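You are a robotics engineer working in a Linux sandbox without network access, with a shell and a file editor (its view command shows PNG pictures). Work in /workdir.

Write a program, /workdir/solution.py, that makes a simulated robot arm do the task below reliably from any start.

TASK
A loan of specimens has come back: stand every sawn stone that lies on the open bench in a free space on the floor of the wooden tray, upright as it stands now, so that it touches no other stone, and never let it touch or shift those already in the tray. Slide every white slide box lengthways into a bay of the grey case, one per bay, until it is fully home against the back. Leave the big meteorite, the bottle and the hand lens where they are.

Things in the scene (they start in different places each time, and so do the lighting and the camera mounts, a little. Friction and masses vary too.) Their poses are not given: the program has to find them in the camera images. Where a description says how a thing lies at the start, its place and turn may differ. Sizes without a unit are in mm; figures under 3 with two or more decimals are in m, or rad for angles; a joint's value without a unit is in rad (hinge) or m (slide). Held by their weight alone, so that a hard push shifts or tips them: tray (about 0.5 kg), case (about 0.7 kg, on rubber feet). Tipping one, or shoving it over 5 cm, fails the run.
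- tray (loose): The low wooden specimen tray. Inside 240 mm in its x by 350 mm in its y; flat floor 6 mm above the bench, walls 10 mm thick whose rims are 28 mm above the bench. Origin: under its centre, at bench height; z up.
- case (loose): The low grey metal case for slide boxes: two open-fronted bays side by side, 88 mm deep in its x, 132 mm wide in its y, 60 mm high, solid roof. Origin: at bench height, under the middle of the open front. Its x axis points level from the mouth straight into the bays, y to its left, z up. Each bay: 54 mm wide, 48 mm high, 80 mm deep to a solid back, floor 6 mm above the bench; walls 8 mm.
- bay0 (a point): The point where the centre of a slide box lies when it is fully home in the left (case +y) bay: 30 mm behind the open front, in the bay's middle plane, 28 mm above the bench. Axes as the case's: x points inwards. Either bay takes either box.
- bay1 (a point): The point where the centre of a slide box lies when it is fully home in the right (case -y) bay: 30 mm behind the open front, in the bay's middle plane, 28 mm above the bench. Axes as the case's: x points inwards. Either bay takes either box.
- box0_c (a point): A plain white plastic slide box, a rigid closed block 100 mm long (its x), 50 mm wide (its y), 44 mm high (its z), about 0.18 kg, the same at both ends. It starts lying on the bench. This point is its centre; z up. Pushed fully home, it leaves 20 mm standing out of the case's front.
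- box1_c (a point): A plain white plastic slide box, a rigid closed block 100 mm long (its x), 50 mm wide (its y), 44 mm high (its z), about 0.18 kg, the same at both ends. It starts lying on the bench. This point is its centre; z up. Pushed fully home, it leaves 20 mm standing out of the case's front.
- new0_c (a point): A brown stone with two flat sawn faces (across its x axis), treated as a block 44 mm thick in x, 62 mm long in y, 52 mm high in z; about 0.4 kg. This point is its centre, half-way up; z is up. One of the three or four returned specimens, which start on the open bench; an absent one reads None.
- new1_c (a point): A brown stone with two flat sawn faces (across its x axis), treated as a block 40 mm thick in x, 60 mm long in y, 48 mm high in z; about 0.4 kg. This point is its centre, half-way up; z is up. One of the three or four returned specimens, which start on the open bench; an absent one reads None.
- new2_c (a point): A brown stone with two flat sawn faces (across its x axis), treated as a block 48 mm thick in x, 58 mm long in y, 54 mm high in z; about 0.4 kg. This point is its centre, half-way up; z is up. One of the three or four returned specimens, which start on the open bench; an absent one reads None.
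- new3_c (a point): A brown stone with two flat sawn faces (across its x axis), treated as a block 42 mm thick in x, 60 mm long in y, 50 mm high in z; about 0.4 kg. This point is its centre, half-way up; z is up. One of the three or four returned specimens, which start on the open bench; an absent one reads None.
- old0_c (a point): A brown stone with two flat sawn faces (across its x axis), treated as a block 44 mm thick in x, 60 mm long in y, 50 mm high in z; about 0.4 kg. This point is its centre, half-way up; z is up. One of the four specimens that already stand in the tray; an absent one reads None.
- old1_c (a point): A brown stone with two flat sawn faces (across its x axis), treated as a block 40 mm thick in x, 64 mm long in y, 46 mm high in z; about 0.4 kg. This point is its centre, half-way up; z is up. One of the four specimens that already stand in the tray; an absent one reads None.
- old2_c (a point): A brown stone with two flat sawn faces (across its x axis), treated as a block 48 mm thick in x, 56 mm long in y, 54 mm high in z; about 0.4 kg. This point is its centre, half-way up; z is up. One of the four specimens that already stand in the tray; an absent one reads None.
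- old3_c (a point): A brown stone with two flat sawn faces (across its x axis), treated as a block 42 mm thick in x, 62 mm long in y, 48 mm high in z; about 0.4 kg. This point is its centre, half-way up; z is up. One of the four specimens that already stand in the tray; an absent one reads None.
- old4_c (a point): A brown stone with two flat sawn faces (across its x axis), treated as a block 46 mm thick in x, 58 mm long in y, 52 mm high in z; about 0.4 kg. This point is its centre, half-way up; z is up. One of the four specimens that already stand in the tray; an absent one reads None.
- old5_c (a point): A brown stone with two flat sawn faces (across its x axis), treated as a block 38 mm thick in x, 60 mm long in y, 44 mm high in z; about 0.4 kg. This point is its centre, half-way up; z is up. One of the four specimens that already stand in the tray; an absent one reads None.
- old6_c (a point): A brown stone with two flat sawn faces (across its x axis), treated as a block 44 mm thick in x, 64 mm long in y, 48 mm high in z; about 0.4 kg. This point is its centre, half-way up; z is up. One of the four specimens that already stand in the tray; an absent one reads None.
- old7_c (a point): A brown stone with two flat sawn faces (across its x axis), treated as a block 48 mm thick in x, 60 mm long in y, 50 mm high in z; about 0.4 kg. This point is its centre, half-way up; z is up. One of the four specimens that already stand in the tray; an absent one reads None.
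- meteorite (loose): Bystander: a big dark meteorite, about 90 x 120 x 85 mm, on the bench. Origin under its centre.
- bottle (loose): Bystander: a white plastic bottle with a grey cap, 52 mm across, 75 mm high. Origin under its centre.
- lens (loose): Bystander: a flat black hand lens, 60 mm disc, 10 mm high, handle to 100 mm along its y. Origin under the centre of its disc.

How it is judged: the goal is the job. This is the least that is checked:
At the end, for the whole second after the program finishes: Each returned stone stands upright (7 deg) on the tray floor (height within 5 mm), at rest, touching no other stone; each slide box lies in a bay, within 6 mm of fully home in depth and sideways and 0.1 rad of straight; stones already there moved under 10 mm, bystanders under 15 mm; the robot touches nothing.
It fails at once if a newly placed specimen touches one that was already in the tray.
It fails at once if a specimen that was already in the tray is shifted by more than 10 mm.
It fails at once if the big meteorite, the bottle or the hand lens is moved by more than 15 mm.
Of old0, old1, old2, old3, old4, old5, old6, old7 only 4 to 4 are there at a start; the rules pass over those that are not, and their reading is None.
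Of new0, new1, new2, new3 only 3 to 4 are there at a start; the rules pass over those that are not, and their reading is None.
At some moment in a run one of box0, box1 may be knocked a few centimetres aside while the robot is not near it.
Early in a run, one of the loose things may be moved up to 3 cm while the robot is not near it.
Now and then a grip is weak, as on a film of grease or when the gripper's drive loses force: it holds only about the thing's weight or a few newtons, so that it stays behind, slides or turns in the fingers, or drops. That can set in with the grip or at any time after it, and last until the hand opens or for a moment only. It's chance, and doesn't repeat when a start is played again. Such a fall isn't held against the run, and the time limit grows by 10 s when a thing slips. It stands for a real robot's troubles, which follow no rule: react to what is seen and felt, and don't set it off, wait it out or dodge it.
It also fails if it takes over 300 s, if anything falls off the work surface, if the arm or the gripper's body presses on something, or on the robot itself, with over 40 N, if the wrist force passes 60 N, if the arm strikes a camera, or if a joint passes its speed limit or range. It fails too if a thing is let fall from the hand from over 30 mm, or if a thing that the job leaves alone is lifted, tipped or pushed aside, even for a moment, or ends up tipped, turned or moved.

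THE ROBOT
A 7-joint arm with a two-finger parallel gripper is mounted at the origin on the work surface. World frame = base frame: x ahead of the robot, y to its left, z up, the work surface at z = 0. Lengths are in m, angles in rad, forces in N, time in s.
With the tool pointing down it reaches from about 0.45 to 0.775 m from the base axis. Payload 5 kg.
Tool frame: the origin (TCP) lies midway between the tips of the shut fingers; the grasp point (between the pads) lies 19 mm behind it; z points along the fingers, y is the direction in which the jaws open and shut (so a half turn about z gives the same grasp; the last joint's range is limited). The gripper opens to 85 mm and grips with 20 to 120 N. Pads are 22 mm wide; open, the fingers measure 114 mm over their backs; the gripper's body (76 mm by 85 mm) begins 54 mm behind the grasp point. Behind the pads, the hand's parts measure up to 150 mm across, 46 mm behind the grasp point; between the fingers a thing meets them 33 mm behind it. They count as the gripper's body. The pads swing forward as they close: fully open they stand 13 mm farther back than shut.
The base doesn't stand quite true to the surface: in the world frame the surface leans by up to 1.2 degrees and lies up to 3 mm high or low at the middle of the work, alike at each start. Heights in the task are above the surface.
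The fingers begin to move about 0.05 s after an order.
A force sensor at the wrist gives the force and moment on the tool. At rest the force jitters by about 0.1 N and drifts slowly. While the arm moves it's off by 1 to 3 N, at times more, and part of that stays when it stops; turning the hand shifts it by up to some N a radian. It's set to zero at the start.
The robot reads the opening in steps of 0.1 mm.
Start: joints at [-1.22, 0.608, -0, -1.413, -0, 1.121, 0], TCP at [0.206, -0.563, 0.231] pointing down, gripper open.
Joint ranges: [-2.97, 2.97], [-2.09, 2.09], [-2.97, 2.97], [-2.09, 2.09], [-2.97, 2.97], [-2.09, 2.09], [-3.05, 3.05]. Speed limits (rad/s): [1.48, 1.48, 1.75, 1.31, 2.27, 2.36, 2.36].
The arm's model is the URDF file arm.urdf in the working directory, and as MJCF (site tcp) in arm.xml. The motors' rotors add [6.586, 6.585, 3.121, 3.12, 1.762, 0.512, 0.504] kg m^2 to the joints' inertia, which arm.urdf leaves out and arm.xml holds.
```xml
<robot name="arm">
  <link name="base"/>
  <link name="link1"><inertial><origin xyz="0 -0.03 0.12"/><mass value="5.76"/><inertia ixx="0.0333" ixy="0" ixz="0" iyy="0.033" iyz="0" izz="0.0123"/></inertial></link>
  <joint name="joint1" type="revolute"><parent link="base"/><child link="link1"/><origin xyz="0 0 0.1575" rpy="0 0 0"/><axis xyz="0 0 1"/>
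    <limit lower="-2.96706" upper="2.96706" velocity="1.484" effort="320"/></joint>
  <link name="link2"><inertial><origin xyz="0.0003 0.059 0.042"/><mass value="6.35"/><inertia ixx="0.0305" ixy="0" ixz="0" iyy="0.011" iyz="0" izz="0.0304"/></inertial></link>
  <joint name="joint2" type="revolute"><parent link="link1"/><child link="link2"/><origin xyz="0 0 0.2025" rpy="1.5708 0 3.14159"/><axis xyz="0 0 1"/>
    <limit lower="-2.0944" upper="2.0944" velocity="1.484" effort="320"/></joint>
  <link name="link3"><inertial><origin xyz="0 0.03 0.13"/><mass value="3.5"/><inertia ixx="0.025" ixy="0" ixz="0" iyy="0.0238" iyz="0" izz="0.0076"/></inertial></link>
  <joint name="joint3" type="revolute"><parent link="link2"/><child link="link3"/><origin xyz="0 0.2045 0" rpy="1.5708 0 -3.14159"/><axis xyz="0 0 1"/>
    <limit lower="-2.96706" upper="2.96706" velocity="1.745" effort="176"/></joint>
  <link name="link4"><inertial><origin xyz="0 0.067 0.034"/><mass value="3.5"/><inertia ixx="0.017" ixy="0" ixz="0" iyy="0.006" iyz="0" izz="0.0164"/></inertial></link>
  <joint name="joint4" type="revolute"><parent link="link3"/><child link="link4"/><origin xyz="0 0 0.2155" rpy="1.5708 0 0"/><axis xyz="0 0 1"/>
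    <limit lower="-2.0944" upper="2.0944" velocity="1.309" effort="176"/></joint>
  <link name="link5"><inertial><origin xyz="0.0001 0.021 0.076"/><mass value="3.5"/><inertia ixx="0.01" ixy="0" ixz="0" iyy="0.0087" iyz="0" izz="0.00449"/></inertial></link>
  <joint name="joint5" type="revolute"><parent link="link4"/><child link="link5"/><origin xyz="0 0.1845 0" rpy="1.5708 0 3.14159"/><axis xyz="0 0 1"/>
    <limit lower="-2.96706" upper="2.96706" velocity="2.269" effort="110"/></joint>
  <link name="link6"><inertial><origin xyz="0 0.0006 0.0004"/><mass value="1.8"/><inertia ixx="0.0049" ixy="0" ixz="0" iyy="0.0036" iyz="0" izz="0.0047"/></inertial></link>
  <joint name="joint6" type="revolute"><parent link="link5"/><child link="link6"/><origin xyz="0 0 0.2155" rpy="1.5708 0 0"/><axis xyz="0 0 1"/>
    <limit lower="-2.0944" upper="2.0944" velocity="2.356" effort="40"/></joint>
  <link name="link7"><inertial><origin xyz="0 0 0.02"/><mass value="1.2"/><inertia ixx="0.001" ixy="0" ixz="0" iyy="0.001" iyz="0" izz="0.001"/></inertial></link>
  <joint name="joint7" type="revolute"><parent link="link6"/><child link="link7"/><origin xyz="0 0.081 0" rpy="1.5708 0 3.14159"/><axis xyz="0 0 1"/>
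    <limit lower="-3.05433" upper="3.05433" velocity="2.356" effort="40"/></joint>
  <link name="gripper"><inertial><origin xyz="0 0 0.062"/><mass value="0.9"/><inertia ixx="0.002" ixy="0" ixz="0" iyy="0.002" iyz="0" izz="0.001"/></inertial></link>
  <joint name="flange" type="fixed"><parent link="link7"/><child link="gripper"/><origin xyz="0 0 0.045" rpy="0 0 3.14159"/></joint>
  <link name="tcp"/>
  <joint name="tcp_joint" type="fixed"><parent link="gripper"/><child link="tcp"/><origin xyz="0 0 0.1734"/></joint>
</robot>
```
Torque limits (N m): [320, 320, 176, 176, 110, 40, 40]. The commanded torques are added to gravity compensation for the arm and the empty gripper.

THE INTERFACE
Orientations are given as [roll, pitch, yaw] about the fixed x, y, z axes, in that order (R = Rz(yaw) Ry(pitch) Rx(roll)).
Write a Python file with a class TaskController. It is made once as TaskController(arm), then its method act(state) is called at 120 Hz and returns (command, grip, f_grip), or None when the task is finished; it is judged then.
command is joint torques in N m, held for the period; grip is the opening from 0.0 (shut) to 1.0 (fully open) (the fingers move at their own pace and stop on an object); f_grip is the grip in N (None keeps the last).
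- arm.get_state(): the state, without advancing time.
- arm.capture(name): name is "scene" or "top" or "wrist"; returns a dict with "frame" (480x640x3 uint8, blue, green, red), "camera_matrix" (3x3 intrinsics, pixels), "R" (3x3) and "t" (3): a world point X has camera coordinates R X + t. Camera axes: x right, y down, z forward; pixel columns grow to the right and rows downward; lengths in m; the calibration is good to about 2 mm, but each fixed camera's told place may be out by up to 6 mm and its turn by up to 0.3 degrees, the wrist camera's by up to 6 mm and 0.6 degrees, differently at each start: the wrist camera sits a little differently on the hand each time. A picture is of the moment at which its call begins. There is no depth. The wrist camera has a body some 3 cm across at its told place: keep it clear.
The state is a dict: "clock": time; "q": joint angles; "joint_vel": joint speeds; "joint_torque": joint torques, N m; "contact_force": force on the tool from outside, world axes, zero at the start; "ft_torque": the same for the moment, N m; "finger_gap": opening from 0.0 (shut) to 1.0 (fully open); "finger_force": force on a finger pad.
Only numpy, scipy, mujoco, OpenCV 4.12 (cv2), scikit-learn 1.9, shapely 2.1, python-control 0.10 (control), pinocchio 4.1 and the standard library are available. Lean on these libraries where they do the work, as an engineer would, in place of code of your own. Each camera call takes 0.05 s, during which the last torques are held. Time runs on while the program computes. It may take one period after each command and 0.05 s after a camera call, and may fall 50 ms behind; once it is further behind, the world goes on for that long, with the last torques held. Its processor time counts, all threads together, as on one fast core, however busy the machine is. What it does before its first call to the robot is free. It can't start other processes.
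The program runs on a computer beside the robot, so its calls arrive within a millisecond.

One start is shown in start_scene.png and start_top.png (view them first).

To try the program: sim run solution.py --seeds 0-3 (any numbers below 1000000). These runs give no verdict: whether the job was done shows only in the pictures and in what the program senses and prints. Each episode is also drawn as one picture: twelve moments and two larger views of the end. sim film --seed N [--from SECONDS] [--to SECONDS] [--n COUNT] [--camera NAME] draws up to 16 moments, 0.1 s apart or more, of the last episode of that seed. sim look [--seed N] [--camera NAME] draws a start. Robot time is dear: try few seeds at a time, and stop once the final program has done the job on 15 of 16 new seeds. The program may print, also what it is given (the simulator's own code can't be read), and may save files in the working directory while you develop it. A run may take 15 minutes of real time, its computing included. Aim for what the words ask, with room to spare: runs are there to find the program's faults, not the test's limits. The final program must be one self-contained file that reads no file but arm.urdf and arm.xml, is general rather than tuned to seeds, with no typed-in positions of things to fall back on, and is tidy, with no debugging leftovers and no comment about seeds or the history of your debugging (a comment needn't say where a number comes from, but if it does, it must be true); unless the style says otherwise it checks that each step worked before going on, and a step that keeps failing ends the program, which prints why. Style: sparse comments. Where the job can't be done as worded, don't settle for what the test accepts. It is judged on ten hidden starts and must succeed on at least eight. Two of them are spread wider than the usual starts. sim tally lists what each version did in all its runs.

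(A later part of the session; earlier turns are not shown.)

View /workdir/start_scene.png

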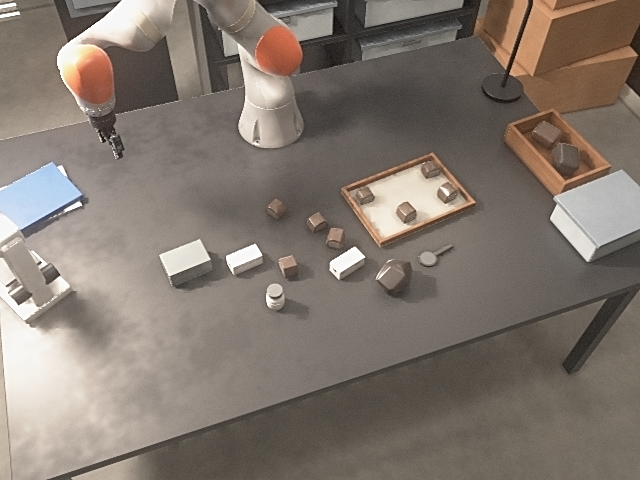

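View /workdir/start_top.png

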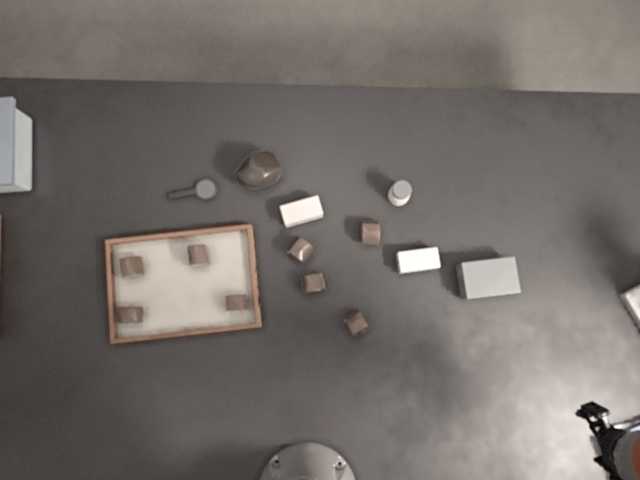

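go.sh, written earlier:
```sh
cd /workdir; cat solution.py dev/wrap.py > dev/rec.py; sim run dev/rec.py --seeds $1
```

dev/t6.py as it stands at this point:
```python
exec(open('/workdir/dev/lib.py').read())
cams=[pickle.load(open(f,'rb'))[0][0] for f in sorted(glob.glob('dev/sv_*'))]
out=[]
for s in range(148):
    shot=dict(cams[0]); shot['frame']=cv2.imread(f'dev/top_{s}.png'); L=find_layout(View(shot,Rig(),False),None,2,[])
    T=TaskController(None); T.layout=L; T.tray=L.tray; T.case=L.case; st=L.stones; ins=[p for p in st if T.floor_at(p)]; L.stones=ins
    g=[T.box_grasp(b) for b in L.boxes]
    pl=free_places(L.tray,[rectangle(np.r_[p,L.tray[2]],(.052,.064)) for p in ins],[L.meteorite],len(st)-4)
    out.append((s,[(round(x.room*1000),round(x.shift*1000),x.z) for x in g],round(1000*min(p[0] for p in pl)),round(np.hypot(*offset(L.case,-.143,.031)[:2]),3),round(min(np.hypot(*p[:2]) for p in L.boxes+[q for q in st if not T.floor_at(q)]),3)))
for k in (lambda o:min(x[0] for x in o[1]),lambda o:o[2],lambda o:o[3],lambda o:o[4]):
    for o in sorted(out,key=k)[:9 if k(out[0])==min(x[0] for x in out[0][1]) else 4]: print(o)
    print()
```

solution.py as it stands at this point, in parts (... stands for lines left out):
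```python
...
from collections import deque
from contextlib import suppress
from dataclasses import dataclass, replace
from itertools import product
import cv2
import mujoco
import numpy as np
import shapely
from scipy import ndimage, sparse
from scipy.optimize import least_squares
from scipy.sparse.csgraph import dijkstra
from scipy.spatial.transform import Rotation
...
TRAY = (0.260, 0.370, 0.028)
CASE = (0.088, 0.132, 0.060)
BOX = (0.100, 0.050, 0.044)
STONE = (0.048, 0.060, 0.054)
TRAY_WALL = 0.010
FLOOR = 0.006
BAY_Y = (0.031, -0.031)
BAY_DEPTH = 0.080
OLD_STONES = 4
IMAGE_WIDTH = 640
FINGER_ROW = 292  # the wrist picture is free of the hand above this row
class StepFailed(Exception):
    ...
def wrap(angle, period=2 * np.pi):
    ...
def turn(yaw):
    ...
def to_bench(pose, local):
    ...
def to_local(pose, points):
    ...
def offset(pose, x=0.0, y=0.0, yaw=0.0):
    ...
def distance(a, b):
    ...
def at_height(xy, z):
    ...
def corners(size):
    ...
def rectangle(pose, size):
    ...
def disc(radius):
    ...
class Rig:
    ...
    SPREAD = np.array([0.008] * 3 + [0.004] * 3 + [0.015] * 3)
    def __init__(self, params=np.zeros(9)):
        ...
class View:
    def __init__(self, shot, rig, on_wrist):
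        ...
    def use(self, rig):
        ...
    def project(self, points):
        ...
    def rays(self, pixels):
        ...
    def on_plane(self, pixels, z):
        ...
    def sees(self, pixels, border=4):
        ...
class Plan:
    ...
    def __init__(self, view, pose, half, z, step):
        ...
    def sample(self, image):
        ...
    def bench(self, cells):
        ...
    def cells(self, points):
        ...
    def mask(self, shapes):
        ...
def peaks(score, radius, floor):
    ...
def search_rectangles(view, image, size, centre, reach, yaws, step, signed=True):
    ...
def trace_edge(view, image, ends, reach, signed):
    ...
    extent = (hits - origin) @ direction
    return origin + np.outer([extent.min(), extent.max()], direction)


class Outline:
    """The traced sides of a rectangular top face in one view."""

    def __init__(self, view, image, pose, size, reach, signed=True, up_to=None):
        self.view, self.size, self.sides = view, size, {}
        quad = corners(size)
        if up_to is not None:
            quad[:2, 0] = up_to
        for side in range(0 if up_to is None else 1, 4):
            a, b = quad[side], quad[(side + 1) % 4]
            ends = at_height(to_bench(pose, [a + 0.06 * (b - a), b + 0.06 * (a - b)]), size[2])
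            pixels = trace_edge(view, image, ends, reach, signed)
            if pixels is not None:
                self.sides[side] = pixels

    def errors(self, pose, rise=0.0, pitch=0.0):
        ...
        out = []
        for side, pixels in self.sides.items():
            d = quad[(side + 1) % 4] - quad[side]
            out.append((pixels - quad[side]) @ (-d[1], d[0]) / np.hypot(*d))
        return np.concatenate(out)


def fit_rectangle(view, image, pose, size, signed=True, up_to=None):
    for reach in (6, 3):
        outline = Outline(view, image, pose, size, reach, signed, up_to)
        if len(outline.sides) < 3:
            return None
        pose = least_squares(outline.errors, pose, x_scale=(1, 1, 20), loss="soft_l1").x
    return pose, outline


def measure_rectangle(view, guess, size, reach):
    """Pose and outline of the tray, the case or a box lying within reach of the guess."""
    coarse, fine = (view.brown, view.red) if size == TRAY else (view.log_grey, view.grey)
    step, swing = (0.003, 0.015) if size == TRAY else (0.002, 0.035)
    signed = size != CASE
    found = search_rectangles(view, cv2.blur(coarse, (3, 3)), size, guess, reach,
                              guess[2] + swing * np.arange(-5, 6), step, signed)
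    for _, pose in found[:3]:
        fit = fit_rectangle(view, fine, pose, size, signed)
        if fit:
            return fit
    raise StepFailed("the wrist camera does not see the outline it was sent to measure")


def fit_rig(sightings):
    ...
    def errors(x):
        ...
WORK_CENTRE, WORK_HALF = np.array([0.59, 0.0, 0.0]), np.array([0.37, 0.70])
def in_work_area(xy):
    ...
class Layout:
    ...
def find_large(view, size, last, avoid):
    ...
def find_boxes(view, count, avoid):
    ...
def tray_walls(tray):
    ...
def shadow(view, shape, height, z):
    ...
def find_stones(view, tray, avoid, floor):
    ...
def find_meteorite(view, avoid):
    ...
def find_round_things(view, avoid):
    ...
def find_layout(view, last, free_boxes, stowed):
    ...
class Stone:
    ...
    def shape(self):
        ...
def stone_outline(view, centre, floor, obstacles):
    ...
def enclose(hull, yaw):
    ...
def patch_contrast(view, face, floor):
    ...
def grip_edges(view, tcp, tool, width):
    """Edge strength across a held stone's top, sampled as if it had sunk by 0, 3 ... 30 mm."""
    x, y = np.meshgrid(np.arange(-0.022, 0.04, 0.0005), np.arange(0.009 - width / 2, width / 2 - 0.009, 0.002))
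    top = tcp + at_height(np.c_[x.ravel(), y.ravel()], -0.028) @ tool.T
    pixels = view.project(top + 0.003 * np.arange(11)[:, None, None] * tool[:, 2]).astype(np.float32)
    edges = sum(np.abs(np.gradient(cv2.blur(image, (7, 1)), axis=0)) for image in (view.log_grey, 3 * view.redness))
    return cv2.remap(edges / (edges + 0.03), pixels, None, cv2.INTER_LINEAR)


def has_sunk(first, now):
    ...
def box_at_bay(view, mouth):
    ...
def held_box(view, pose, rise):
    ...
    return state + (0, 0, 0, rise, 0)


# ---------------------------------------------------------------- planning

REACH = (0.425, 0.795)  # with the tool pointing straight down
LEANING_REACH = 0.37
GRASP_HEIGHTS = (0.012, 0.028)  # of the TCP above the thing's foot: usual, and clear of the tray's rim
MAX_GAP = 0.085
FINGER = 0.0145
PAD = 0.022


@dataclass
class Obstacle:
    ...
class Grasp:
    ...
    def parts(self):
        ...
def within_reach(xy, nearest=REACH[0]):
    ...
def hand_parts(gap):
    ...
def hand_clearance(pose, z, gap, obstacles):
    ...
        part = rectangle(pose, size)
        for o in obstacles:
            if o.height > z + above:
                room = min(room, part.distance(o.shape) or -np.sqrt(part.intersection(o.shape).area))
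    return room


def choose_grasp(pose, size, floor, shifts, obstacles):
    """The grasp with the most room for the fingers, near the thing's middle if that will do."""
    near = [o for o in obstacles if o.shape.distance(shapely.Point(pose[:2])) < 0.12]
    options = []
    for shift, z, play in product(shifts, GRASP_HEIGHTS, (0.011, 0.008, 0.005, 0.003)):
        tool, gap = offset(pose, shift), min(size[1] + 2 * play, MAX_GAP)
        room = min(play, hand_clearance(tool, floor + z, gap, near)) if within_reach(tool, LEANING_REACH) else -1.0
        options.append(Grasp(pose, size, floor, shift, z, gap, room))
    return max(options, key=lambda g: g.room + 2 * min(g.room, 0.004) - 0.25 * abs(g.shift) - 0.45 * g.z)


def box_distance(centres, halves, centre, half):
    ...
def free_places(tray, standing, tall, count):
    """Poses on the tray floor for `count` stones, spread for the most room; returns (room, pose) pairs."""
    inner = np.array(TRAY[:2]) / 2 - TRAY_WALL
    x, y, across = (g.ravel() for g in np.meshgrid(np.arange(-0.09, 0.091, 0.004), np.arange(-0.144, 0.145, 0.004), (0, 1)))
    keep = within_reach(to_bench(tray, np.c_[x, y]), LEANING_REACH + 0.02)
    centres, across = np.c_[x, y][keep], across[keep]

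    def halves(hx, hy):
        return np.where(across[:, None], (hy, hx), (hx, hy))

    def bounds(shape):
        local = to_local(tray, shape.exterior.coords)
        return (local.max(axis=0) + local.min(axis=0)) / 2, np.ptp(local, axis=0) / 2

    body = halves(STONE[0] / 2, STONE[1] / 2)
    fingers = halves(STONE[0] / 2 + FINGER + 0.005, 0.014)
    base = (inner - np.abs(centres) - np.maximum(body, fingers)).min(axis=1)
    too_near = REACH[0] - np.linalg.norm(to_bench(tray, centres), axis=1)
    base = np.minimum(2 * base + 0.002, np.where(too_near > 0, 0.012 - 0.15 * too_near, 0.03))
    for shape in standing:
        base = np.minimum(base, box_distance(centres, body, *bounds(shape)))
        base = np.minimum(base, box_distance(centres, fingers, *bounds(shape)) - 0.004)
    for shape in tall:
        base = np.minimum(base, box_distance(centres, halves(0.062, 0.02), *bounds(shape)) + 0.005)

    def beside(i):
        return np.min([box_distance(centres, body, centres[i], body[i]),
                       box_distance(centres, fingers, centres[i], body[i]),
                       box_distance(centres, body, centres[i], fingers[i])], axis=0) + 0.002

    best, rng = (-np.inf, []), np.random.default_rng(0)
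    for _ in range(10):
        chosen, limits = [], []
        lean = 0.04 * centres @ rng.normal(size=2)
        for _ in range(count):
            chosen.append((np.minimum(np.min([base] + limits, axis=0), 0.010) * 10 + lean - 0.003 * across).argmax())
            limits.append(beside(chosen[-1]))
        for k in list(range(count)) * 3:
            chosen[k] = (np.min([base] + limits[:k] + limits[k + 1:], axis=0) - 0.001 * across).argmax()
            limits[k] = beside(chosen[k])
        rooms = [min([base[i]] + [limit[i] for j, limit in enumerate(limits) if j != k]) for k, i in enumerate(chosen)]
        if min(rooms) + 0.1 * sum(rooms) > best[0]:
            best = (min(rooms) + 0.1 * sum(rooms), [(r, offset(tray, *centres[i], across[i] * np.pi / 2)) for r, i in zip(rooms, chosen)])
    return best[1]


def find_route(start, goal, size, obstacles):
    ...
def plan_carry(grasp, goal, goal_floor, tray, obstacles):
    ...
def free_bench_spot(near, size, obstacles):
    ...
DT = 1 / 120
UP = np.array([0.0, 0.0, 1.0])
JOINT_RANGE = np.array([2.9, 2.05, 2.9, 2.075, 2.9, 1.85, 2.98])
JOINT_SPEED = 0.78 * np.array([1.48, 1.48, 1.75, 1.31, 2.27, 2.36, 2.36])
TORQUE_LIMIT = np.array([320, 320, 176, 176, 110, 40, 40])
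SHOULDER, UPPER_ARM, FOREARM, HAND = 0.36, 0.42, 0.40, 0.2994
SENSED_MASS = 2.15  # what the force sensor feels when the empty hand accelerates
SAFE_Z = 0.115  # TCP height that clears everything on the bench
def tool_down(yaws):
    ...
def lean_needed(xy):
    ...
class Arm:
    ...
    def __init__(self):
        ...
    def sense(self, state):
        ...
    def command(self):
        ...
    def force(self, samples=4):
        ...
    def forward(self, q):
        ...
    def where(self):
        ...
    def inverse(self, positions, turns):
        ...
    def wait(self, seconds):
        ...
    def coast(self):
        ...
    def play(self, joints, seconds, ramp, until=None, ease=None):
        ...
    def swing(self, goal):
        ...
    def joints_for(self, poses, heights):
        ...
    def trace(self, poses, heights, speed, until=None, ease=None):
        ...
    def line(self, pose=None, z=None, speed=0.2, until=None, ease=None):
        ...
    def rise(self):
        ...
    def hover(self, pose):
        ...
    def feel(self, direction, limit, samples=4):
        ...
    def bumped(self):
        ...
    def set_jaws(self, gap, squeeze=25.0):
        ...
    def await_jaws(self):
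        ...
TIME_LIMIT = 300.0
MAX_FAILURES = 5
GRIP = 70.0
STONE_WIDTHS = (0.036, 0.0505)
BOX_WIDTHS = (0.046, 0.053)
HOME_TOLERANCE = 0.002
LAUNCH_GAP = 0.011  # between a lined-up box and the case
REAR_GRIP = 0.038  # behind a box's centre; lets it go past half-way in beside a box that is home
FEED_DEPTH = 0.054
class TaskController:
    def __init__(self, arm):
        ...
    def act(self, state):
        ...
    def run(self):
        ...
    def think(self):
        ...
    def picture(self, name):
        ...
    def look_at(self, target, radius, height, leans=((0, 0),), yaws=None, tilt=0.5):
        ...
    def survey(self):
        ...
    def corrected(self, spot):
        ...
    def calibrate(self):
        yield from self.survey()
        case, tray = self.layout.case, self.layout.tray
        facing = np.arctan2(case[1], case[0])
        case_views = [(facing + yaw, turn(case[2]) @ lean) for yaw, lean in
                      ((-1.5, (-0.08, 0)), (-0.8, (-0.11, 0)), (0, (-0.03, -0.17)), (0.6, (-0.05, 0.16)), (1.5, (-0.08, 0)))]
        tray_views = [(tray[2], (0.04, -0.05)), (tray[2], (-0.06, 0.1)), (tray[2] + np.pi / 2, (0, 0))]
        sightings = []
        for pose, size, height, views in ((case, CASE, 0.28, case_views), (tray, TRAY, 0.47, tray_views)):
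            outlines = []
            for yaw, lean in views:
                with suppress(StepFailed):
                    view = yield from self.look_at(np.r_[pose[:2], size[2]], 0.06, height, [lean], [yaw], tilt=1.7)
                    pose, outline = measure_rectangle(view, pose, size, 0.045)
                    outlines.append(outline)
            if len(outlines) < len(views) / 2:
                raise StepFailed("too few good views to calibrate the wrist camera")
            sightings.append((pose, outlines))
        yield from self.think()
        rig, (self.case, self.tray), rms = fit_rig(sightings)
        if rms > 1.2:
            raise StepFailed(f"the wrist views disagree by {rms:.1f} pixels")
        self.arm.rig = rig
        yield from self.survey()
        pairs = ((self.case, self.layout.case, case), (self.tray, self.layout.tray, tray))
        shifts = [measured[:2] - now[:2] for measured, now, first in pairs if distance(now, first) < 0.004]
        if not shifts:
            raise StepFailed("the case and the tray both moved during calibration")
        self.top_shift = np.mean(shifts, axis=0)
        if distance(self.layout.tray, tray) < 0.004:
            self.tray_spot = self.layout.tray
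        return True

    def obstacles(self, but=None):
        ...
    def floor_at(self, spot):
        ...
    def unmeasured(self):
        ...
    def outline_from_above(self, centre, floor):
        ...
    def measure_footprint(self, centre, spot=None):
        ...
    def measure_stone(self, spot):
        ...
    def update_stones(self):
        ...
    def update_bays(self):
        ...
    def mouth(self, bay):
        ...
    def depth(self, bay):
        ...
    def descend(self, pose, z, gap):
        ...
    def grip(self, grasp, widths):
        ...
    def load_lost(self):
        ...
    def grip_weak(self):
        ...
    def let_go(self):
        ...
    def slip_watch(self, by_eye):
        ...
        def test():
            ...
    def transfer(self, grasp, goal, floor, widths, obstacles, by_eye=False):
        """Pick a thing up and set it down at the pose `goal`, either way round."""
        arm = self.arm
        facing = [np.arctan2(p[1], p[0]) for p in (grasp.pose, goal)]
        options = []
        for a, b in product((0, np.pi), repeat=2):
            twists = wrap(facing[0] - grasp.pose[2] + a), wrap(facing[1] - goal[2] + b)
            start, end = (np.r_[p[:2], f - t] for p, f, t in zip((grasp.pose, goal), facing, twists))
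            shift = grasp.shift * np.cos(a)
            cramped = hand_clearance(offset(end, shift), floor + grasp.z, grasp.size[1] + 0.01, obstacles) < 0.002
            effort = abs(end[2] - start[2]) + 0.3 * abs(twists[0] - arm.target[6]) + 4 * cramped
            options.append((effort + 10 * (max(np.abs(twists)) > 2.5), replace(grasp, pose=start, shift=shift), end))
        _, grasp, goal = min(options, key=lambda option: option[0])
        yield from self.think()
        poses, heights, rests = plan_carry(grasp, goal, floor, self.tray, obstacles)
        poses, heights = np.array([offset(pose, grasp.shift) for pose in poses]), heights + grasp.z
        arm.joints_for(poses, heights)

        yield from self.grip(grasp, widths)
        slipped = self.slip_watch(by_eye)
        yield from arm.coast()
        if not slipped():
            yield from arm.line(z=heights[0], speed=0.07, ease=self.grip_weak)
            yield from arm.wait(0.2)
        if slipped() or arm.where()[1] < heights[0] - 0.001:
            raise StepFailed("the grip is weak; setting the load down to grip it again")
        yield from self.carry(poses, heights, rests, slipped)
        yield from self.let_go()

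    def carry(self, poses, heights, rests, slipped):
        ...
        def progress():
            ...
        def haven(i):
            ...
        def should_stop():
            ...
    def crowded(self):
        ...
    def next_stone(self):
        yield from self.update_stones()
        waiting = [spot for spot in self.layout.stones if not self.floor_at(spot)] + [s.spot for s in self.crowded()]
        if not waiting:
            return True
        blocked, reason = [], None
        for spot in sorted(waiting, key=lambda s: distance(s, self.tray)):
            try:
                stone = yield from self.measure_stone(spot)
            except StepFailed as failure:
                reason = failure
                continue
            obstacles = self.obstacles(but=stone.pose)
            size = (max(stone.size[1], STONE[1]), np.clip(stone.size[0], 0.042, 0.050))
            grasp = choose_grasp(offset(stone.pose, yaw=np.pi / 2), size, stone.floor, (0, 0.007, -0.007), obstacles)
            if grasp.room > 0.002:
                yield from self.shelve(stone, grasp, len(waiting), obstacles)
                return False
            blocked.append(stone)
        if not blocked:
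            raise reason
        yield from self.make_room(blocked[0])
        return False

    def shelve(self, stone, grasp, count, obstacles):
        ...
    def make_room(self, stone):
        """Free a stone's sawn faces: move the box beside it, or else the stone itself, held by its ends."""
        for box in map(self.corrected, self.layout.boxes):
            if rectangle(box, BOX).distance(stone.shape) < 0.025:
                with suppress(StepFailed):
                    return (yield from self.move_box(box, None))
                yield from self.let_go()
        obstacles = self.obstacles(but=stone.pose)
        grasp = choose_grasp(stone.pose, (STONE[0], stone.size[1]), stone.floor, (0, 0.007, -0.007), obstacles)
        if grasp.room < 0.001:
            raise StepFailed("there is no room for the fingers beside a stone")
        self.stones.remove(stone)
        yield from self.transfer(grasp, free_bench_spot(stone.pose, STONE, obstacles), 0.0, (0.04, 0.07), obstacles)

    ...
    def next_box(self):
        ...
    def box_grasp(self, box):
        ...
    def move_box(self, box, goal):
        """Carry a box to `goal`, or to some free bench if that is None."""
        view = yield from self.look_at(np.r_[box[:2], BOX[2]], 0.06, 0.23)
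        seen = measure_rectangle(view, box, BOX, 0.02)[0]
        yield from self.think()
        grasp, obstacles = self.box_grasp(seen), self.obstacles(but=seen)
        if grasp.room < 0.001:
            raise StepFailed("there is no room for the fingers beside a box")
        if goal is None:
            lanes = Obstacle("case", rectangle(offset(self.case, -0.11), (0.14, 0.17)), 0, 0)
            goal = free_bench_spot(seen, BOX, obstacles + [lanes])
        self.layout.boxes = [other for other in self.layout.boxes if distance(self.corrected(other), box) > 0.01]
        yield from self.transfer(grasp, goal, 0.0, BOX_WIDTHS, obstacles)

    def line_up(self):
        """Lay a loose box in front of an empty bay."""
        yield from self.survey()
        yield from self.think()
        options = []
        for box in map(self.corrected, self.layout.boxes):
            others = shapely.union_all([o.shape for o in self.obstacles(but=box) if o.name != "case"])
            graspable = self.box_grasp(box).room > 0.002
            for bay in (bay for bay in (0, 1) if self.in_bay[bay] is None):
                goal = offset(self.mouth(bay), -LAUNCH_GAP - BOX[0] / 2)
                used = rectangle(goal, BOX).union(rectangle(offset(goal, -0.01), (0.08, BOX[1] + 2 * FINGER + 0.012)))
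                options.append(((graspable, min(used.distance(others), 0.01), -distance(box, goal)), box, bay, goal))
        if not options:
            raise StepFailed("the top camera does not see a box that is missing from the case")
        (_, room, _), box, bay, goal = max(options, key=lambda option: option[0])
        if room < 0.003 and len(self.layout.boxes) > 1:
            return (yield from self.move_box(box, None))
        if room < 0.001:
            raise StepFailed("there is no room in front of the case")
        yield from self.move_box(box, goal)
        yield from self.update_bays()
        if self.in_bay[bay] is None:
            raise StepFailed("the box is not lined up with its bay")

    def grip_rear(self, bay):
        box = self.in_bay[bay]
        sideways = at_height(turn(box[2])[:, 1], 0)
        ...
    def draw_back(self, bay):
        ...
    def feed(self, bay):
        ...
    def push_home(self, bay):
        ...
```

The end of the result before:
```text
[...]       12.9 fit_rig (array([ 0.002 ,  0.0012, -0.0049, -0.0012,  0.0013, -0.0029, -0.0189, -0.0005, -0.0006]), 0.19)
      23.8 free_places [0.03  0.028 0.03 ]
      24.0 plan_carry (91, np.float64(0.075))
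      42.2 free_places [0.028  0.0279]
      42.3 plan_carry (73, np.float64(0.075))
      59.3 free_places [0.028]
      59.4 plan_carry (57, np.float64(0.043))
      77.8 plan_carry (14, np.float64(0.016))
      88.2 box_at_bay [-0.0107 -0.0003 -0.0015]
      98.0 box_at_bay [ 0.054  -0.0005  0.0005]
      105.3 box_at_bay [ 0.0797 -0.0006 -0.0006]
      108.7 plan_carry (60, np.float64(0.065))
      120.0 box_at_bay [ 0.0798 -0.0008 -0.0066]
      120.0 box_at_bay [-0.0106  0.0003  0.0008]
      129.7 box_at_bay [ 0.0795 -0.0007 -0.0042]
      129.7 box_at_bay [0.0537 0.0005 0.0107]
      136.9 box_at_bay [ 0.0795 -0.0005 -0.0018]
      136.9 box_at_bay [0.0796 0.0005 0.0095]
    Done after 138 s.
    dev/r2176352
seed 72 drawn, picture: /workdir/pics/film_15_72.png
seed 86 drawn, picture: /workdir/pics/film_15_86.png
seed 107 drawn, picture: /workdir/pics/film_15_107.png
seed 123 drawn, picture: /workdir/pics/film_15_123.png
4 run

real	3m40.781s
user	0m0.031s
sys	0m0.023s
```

```bash
cd /workdir; python - <<'E'
exec(open('/workdir/dev/lib.py').read())
A,B,C,D=RR=[load(n) for n in('r2181487','r2178827','r2180677','r2176352')]
ims=[]
for R in (A,B):
    cal=[c for c in R['calls'] if c[0]=='fit_rig'][0]; rig=Rig(cal[3][0]['params'])
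    for (p,O),q in zip(cal[2][0],cal[3][1]):
        for o in O:
            ol=Outline.__new__(Outline); ol.__dict__.update(o); ol.view=view(R,o['view'][1]); ol.view.use(rig); print('   ',o['view'],list(ol.sides),ol.errors(q).round(1))
c=[c for c in C['calls'] if c[0]=='choose_grasp'][-1]; print(c[3]); s=[s for s in C['shots'] if s['clock']<=c[1]][-1]; v=view(C,s['i']); im=s['frame'].copy()
for o in c[2][4]: cv2.polylines(im,[np.round(v.project(at_height(np.array(o['shape'].exterior.coords),.04))).astype(np.int32)],1,(0,255,0))
t=[s for s in C['shots'] if s['name']=='top']
z=lambda f:cv2.resize(f[130:280,190:390],(640,480),interpolation=cv2.INTER_CUBIC)
sheet([im,z(t[0]['frame']),z(t[-1]['frame'])]+shots(A,2,6)[:3]+[[s for s in R['shots'] if s['name']=='top'][-1]['frame'] for R in (A,B,D)],3)
plot([(A,140,147),(B,145.3,152),(B,139,144)])
E
```

View /workdir/dev/z.png

View /workdir/dev/m.png

```text
    ('view', 3) [0, 1, 2] [-0.2 -1.4  0.1  0.2  0.1  0.6]
    ('view', 4) [0, 1, 2] [ 0.2  0.2  0.   0.1 -0.3 -0.9]
    ('view', 5) [0, 1, 2] [ 0.1  0.  -0.1 -0.  -2.4 -2.1]
    ('view', 6) [0, 1, 2] [-0.2 -0.  -0.1 -0.1  0.3 -0.1]
    ('view', 7) [1, 2, 3] [-0.2 -0.1  0.1  0.1 -0.1 -0.1]
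    ('view', 8) [0, 1, 2, 3] [ 0.2  0.2 -0.  -0.1  0.1  0.1 -0.1 -0.1]
    ('view', 9) [0, 2, 3] [-0.   0.1  0.1 -0.  -0.   0. ]
    ('view', 2) [0, 1, 2, 3] [-0.3  0.7 -2.6 -2.  -0.1 -0.   0.1  0.1]
    ('view', 3) [0, 1, 2, 3] [ 0.5  0.1  0.   0.   0.2  0.3 -0.7 -0.4]
    ('view', 4) [0, 1, 2, 3] [ 0.   0.1 -0.2  0.   0.7 -0.3 -0.1  0.3]
    ('view', 5) [0, 1, 2, 3] [ 0.2  0.1 -0.1 -0.2  0.5  0.4 -1.3 -1.6]
    ('view', 6) [0, 1, 2, 3] [ 0.4  0.5  0.1 -0.1  0.4  0.2 -1.5 -1.5]
    ('view', 7) [1, 2, 3] [-0.   0.  -0.   0.2 -0.1 -0. ]
    ('view', 8) [0, 1, 2, 3] [ 0.   0.2 -0.  -0.1  0.   0.   0.1 -0.1]
    ('view', 9) [0, 2, 3] [-0.1 -0.  -0.1 -0.   0.1 -0.1]
{'pose': array([0.7181, 0.0657, 1.2944]), 'size': [0.1, 0.05], 'floor': 0.0, 'shift': -0.036, 'z': 0.028, 'gap': 0.056, 'room': np.float64(-0.020433503444951453)}
```

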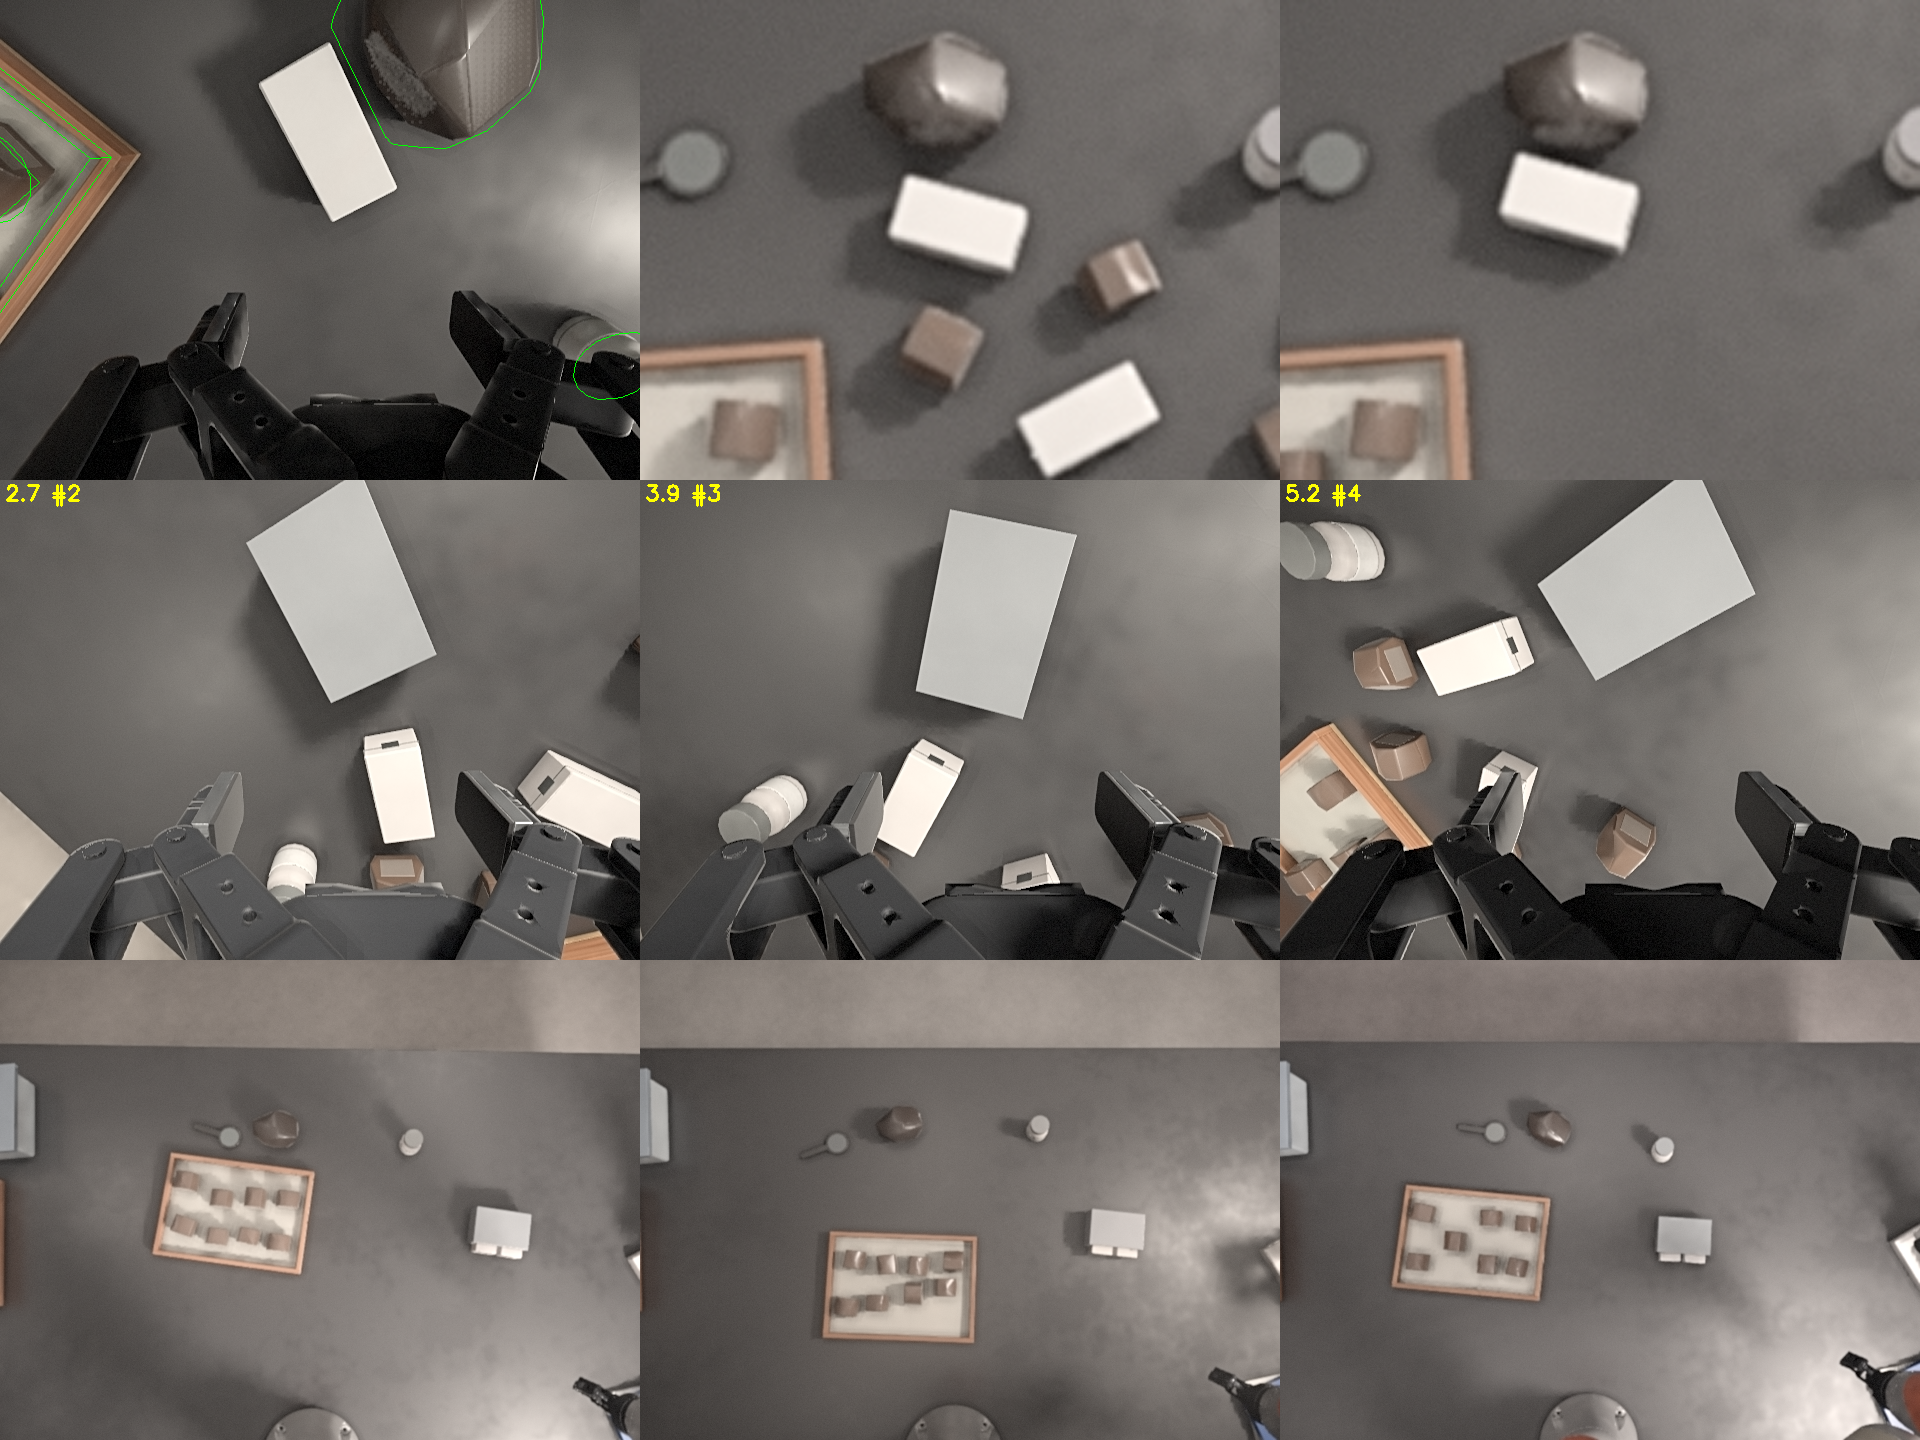

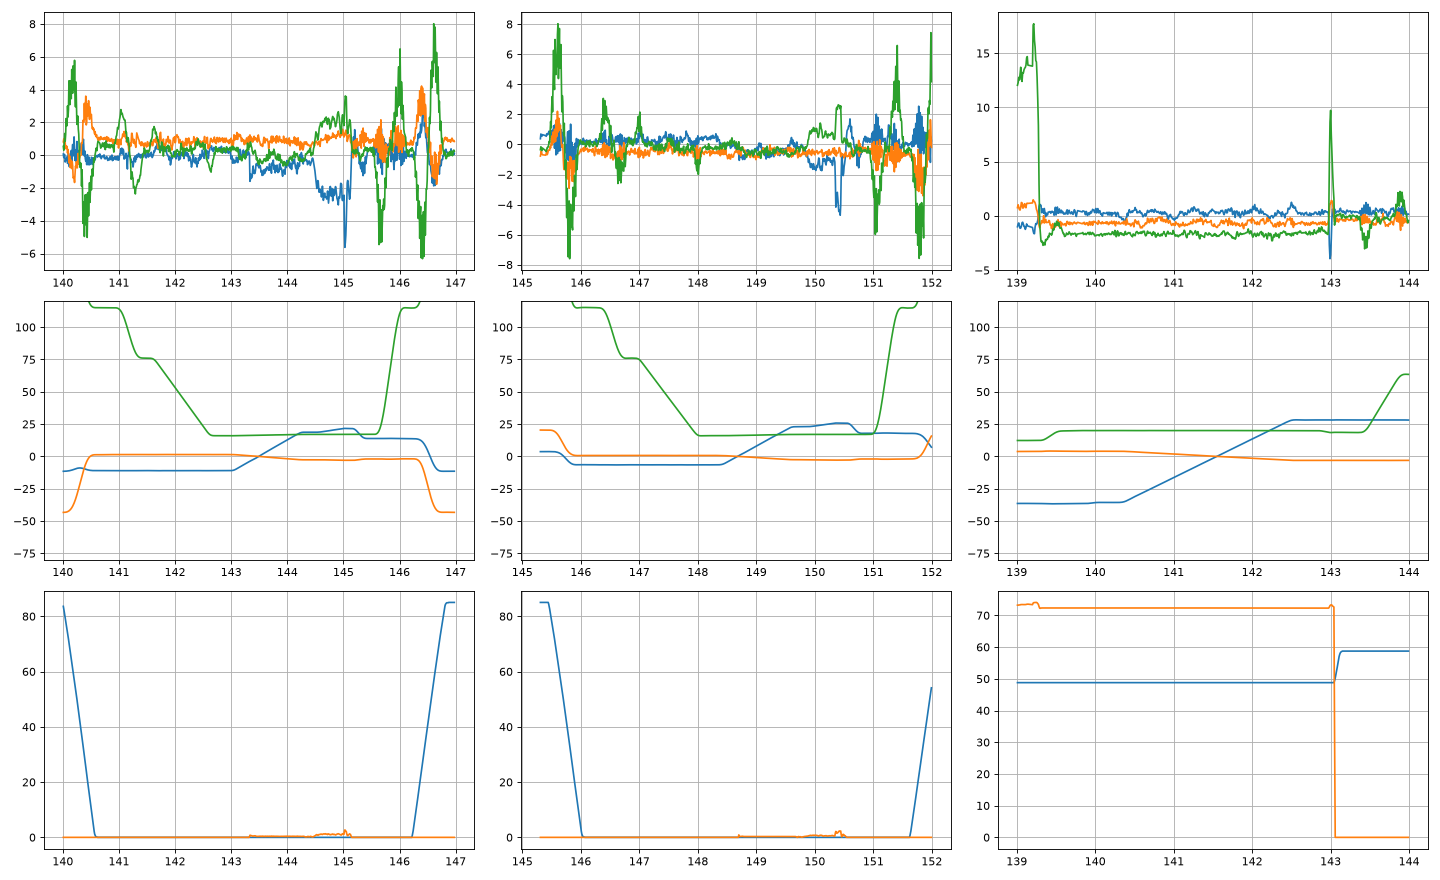

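```bash
cd /workdir; cat > dev/ed.py <<'E'
s=open('/workdir/solution.py').read()
def rep(a,b,n=1):
    global s
    assert s.count(a)==n,(a,s.count(a)); s=s.replace(a,b)
def between(a,b,new):
    global s
    i=s.index(a); j=s.index(b,i); s=s[:i]+new+s[j:]
def save(): open('/workdir/solution.py','w').write(s)
E
python - <<'E'
exec(open('/workdir/dev/ed.py').read())
rep("""signed=True, up_to=None):
    for reach in (6, 3):""","""signed=True, up_to=None, reaches=(6, 3)):
    for reach in reaches:""")
rep("fit = fit_rectangle(view, fine, pose, size, signed)\n","fit = fit_rectangle(view, fine, pose, size, signed, reaches=(12, 7) if size == CASE else (6, 4))\n")
rep("GRASP_HEIGHTS = (0.012, 0.028)","GRASP_HEIGHTS = (0.015, 0.028)")
rep("- 0.45 * g.z","- 0.55 * g.z")
rep("np.c_[x.ravel(), y.ravel()], -0.028)","np.c_[x.ravel(), y.ravel()], -0.026)")
rep("LEANING_REACH + 0.02)","LEANING_REACH + 0.015)")
rep('''        if grasp.room < 0.001:
            raise StepFailed("there is no room for the fingers beside a box")
''','''        if grasp.room < 0.002:
            yield from self.nudge(seen, obstacles)
            return False
''')
rep('''"""Carry a box to `goal`, or to some free bench if that is None."""''','''"""Carry a box to `goal`, or to some free bench if that is None. False if it had to be nudged free instead."""''')
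rep('''        yield from self.transfer(grasp, goal, 0.0, BOX_WIDTHS, obstacles)
''','''        yield from self.transfer(grasp, goal, 0.0, BOX_WIDTHS, obstacles)
        return True

    def nudge(self, box, obstacles):
        """Push a hemmed-in box lengthways with the shut fingers to where it can be gripped."""
        arm, z = self.arm, 0.018
        options = []
        for way, stroke, (yaw, finger) in product((0, np.pi), (0.03, 0.055, 0.08, 0.11), ((0, PAD / 2), (np.pi / 2, FINGER))):
            start = offset(box, yaw=way)
            tool = [offset(start, x - BOX[0] / 2 - finger, 0, yaw) for x in np.linspace(-0.008, stroke, 7)]
            ahead = rectangle(offset(start, (BOX[0] + stroke) / 2 + 0.005), (stroke + 0.01, BOX[1] - 0.006))
            if within_reach(tool, LEANING_REACH).all() and not any(ahead.intersects(o.shape) for o in obstacles):
                room = min(hand_clearance(pose, z, 0.0, obstacles) for pose in tool)
                freed = choose_grasp(offset(start, stroke), BOX[:2], 0.0, (0, 0.024), obstacles).room
                if room > 0.002 and freed > 0.002:
                    options.append((min(room, 0.01) + freed - 0.03 * stroke - 0.001 * yaw, tool[0], tool[-1]))
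            yield from arm.coast()
        if not options:
            raise StepFailed("a box can be neither gripped nor pushed free")
        _, start, end = max(options, key=lambda option: option[0])
        flip = np.pi * (abs(wrap(start[2] - np.arctan2(start[1], start[0]))) > np.pi / 2)
        yield from self.descend(offset(start, yaw=flip), z, 0.0)
        yield from arm.wait(0.15)
        along = (end - start)[:2] / distance(end, start)
        jammed = yield from arm.line(offset(end, yaw=flip), speed=0.035, until=arm.feel(-at_height(along, 0), 4.5, 8))
        yield from arm.line(arm.where()[0] - at_height(0.008 * along, 0), speed=0.05)
        if jammed:
            raise StepFailed("the box met something while being pushed free")
''')
rep("            yield from arm.coast()\n        if not options:\n            raise StepFailed(\"a box can","            yield\n        if not options:\n            raise StepFailed(\"a box can")
rep('''            return (yield from self.move_box(box, None))
        if room < 0.001:
            raise StepFailed("there is no room in front of the case")
        yield from self.move_box(box, goal)
        yield from self.update_bays()
        if self.in_bay[bay] is None:
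            raise StepFailed("the box is not lined up with its bay")
''','''            yield from self.move_box(box, None)
        elif room < 0.001:
            raise StepFailed("there is no room in front of the case")
        elif (yield from self.move_box(box, goal)):
            yield from self.update_bays()
            if self.in_bay[bay] is None:
                raise StepFailed("the box is not lined up with its bay")
''')
rep("""                    return (yield from self.move_box(box, None))
""","""                    yield from self.move_box(box, None)
                    return
""")
save()
E
cat > dev/t7.py <<'E'
exec(open('/workdir/dev/lib.py').read())
for n in ('r2181487','r2178827','r2180677','r2176352','r2109494','r2107822','r2105397','r2104476'):
    R=load(n); M=[c for c in R['calls'] if c[0]=='measure_rectangle' and c[1]<13.5]; S={CASE:[],TRAY:[]}; P={}
    for c in M:
        sz=tuple(c[2][2])
        try: p,o=measure_rectangle(view(R,c[2][0][1]),c[2][1],sz,.045); S[sz].append(o); P[sz]=p
        except StepFailed: print('fail',sz)
    rig,_,rms=fit_rig([(P[k],S[k]) for k in S]); print(rig.params,round(rms,2),[len(o.sides) for k in S for o in S[k]])
    ms=[c for c in R['calls'] if c[0]=='measure_rectangle' and c[1]>14 and tuple(c[2][2])==CASE and c[3]]
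    print('   case moved mm',[round(1000*distance(c[3][0],ms[0][3][0]),1) for c in ms], max(distance(measure_rectangle(view(R,c[2][0][1]),c[2][1],CASE,.035)[0],c[3][0]) for c in ms))
E
OMP_NUM_THREADS=1 python dev/t7.py
cat > dev/inject.py <<'E'

# ======== forced recovery branches
_done=set(); _cg=choose_grasp
def choose_grasp(pose,size,floor,shifts,obs):
    g=_cg(pose,size,floor,shifts,obs)
    if 'room' not in _done and size!=BOX[:2] and size[0]>.05 and len(_C[0].places)>=6: g.room=-.01
    return g
_mr=_Base.make_room
def _mr2(s,st): _done.add('room'); print('  forced make_room'); return _mr(s,st)
_Base.make_room=_mr2
_gw=_Base.grip_weak
def _gw2(s):
    p,z=s.arm.where()
    if 'rim' not in _done and s.load and s.load.size!=BOX[:2] and rectangle(s.tray,TRAY).distance(shapely.Point(p[:2]))<.012: _done.add('rim'); print('  forced slip before rim',p); return True
    if 'in' not in _done and len(s.places)==5 and s.load and rectangle(s.tray,TRAY).buffer(-.02).contains(shapely.Point(p[:2])): _done.add('in'); print('  forced slip in tray',p); return True
    if s.load and s.load.shift==-REAR_GRIP:
        d=to_local(s.mouth(0),p[:2])[0]+.088
        if 'f1' not in _done and d>-.0035: _done.add('f1'); print('  forced slip at sill'); return True
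        if 'f2' not in _done and d>.018: _done.add('f2'); print('  forced slip part way'); return True
    return _gw(s)
_Base.grip_weak=_gw2
for _n in ('nudge','draw_back','push_home'):
    def _w(s,*a,_f=getattr(_Base,_n),_n=_n): print(f'  {s.arm.clock:.1f}',_n); return _f(s,*a)
    setattr(_Base,_n,_w)
E
cat solution.py dev/wrap.py dev/inject.py > dev/inj.py; (sim run dev/inj.py --seeds 11 > dev/o1.txt; bash dev/go.sh 107 > dev/o2.txt); cat dev/o1.txt dev/o2.txt | grep -v -E "held_box|box_at_bay None"
```

```text
[ 0.0048  0.0021 -0.0054  0.0004 -0.0012 -0.006  -0.0208 -0.0017 -0.0012] 0.27 [4, 4, 4, 4, 4, 3, 4, 3]
   case moved mm [0.0, 0.1, 0.3, 0.3, 0.3, 0.3, 0.5, 0.5] 6.28784013927738e-06
[ 0.0027 -0.0079  0.0018 -0.0001  0.0021 -0.0026 -0.0212  0.0001 -0.0003] 0.09 [4, 4, 4, 4, 4, 3, 4, 3]
   case moved mm [0.0, 0.0, 0.3, 0.0, 0.0, 0.3, 0.3] 0.0
[ 0.0042 -0.0041 -0.0083  0.0019  0.      0.0007 -0.0212  0.001   0.0004] 0.1 [4, 4, 4, 4, 4, 3, 4, 3]
   case moved mm [0.0, 0.0, 0.1, 0.2, 0.2, 0.1, 0.1, 0.2, 0.1] 0.0
[ 0.0028  0.0007 -0.0046 -0.001   0.0018 -0.0029 -0.0203  0.0003  0.    ] 0.08 [4, 4, 4, 4, 4, 3, 4, 3]
   case moved mm [0.0, 0.4, 0.4, 0.4, 0.5, 0.3, 0.3] 0.0
[-0.0005  0.0028  0.0024  0.0009  0.0042  0.0002 -0.0213  0.0006 -0.0002] 0.52 [4, 4, 4, 4, 4, 4, 4, 3]
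   case moved mm [0.0, 0.0, 0.0, 0.0, 0.0, 0.0, 0.1, 0.1, 0.1] 3.7018977037331975e-06
[-0.0039 -0.0014 -0.0088  0.0004 -0.0028  0.0029 -0.0203  0.001   0.0001] 0.51 [4, 4, 4, 4, 4, 3, 3, 3]
   case moved mm [0.0, 0.0, 0.1, 0.2, 0.1, 0.1, 0.4, 0.4, 0.4] 2.3252903946756673e-06
[-0.0002 -0.001   0.0015  0.0021 -0.0045 -0.0004 -0.0207 -0.0011 -0.0012] 1.35 [4, 4, 4, 4, 4, 3, 4, 3]
   case moved mm [0.0, 0.3, 0.3, 0.3, 0.4, 0.2, 0.2] 2.429141472187984e-05
[-0.0069  0.0025 -0.0055 -0.0021 -0.0003 -0.0025 -0.0203  0.0011  0.0001] 0.1 [4, 4, 4, 4, 4, 3, 4, 3]
   case moved mm [0.0, 0.1, 0.1, 0.2, 0.2, 0.2, 0.2, 0.5, 0.5, 0.5] 8.077957760958013e-06
seed 11: ran (160.29 s, 1.49 s of it while the program computed)
  peaks (forces smoothed over 0.04 s; joint_speed as a share of its limit): {'wrist_N': 30.92, 'joint_speed': 0.78}
  printed:
      12.7 fit_rig (array([-0.0028,  0.0073,  0.0013,  0.0009,  0.0036,  0.0022, -0.0203,  0.0022,  0.0009]), 0.09)
      22.7 patch_contrast 0.096
      22.9 free_places [0.0276 0.02   0.03  ]
      23.0 plan_carry (97, np.float64(0.075))
      forced slip before rim [0.6525 0.0277 1.1915]
    29 s: the load slipped in the fingers
      38.0 patch_contrast 0.059
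      39.4 patch_contrast -0.038
      41.6 patch_contrast 0.094
      41.7 free_places [0.0276 0.03  ]
      41.9 plan_carry (102, np.float64(0.075))
      59.5 patch_contrast -0.004
      60.8 patch_contrast 0.097
      61.0 free_places [0.03]
      61.1 plan_carry (83, np.float64(0.075))
      forced slip in tray [0.5223 0.0214 1.2011]
    69 s: the load slipped in the fingers
      77.5 patch_contrast 0.001
      78.7 patch_contrast 0.04
      83.0 plan_carry (14, np.float64(0.016))
      92.8 box_at_bay [-0.0104 -0.0006 -0.0015]
    97 s: the box sagged in the fingers
      100.3 box_at_bay [-0.0115 -0.001  -0.0005]
      forced slip at sill
    105 s: the grip weakened while feeding the box in
      109.0 box_at_bay [-0.0012 -0.0015  0.0029]
      109.0 draw_back
      115.7 box_at_bay [-0.0103 -0.0025  0.0125]
      forced slip part way
    122 s: the grip weakened while feeding the box in
      124.4 box_at_bay [ 0.0173 -0.0002  0.0041]
      124.4 push_home
      130.8 box_at_bay [0.0385 0.0001 0.0089]
      130.8 push_home
      136.3 box_at_bay [0.0389 0.     0.0088]
    136 s: the box has gone no further into its bay
      136.3 push_home
      141.8 box_at_bay [0.0394 0.0002 0.0056]
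    142 s: the box has gone no further into its bay
      141.8 push_home
      147.6 box_at_bay [ 0.0405 -0.0003  0.0088]
    148 s: the box has gone no further into its bay
      147.6 push_home
      153.2 box_at_bay [0.042  0.     0.0021]
    153 s: the box has gone no further into its bay
      153.2 push_home
      158.8 box_at_bay [0.0438 0.0004 0.0004]
    159 s: the box has gone no further into its bay
    Giving up in next_box: it keeps failing.
    dev/r2209261
seed 11 drawn, picture: /workdir/pics/film_16_11.png
1 run
seed 107: ran (206.75 s, 2.73 s of it while the program computed)
  peaks (forces smoothed over 0.04 s; joint_speed as a share of its limit): {'wrist_N': 13.9, 'joint_speed': 0.79}
  printed:
      12.6 fit_rig (array([ 0.0042, -0.0041, -0.0083,  0.0019,  0.    ,  0.0007, -0.0213,  0.0014,  0.0005]), 0.1)
      22.9 patch_contrast -0.007
      24.2 patch_contrast 0.096
      24.4 free_places [0.0163 0.02   0.03   0.028 ]
      24.6 plan_carry (132, np.float64(0.043))
      43.1 patch_contrast 0.12
      43.2 free_places [0.0163 0.02   0.03  ]
      43.4 plan_carry (140, np.float64(0.043))
      61.7 patch_contrast 0.1
      61.9 free_places [0.0163 0.02  ]
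      62.0 plan_carry (109, np.float64(0.075))
      80.5 patch_contrast 0.111
      80.6 free_places [0.02]
      80.7 plan_carry (111, np.float64(0.043))
    85 s: the grip is weak; setting the load down to grip it again
      90.9 patch_contrast 0.107
      91.1 free_places [0.02]
      91.2 plan_carry (111, np.float64(0.043))
      111.1 plan_carry (72, np.float64(0.016))
    115 s: the grip is weak; setting the load down to grip it again
      121.7 plan_carry (72, np.float64(0.016))
      132.1 box_at_bay [-0.0097 -0.0004 -0.0003]
      141.9 box_at_bay [ 0.0543 -0.0004  0.0042]
      149.0 box_at_bay [ 0.0801 -0.0004  0.0025]
      160.7 box_at_bay [0.0803 0.0001 0.0097]
      164.1 plan_carry (123, np.float64(0.103))
    168 s: the grip is weak; setting the load down to grip it again
      170.6 box_at_bay [0.0801 0.     0.0062]
      174.1 plan_carry (123, np.float64(0.103))
      187.3 box_at_bay [ 0.0802 -0.0003 -0.0011]
      187.3 box_at_bay [-0.0097  0.0001  0.0005]
      196.8 box_at_bay [ 0.0811 -0.0002  0.0039]
      196.8 box_at_bay [ 0.0555  0.0002 -0.0056]
      204.0 box_at_bay [ 0.0812 -0.0002  0.0026]
      204.0 box_at_bay [0.0811 0.0003 0.0018]
    Done after 205 s.
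    dev/r2232747
seed 107 drawn, picture: /workdir/pics/film_17_107.png
1 run
```

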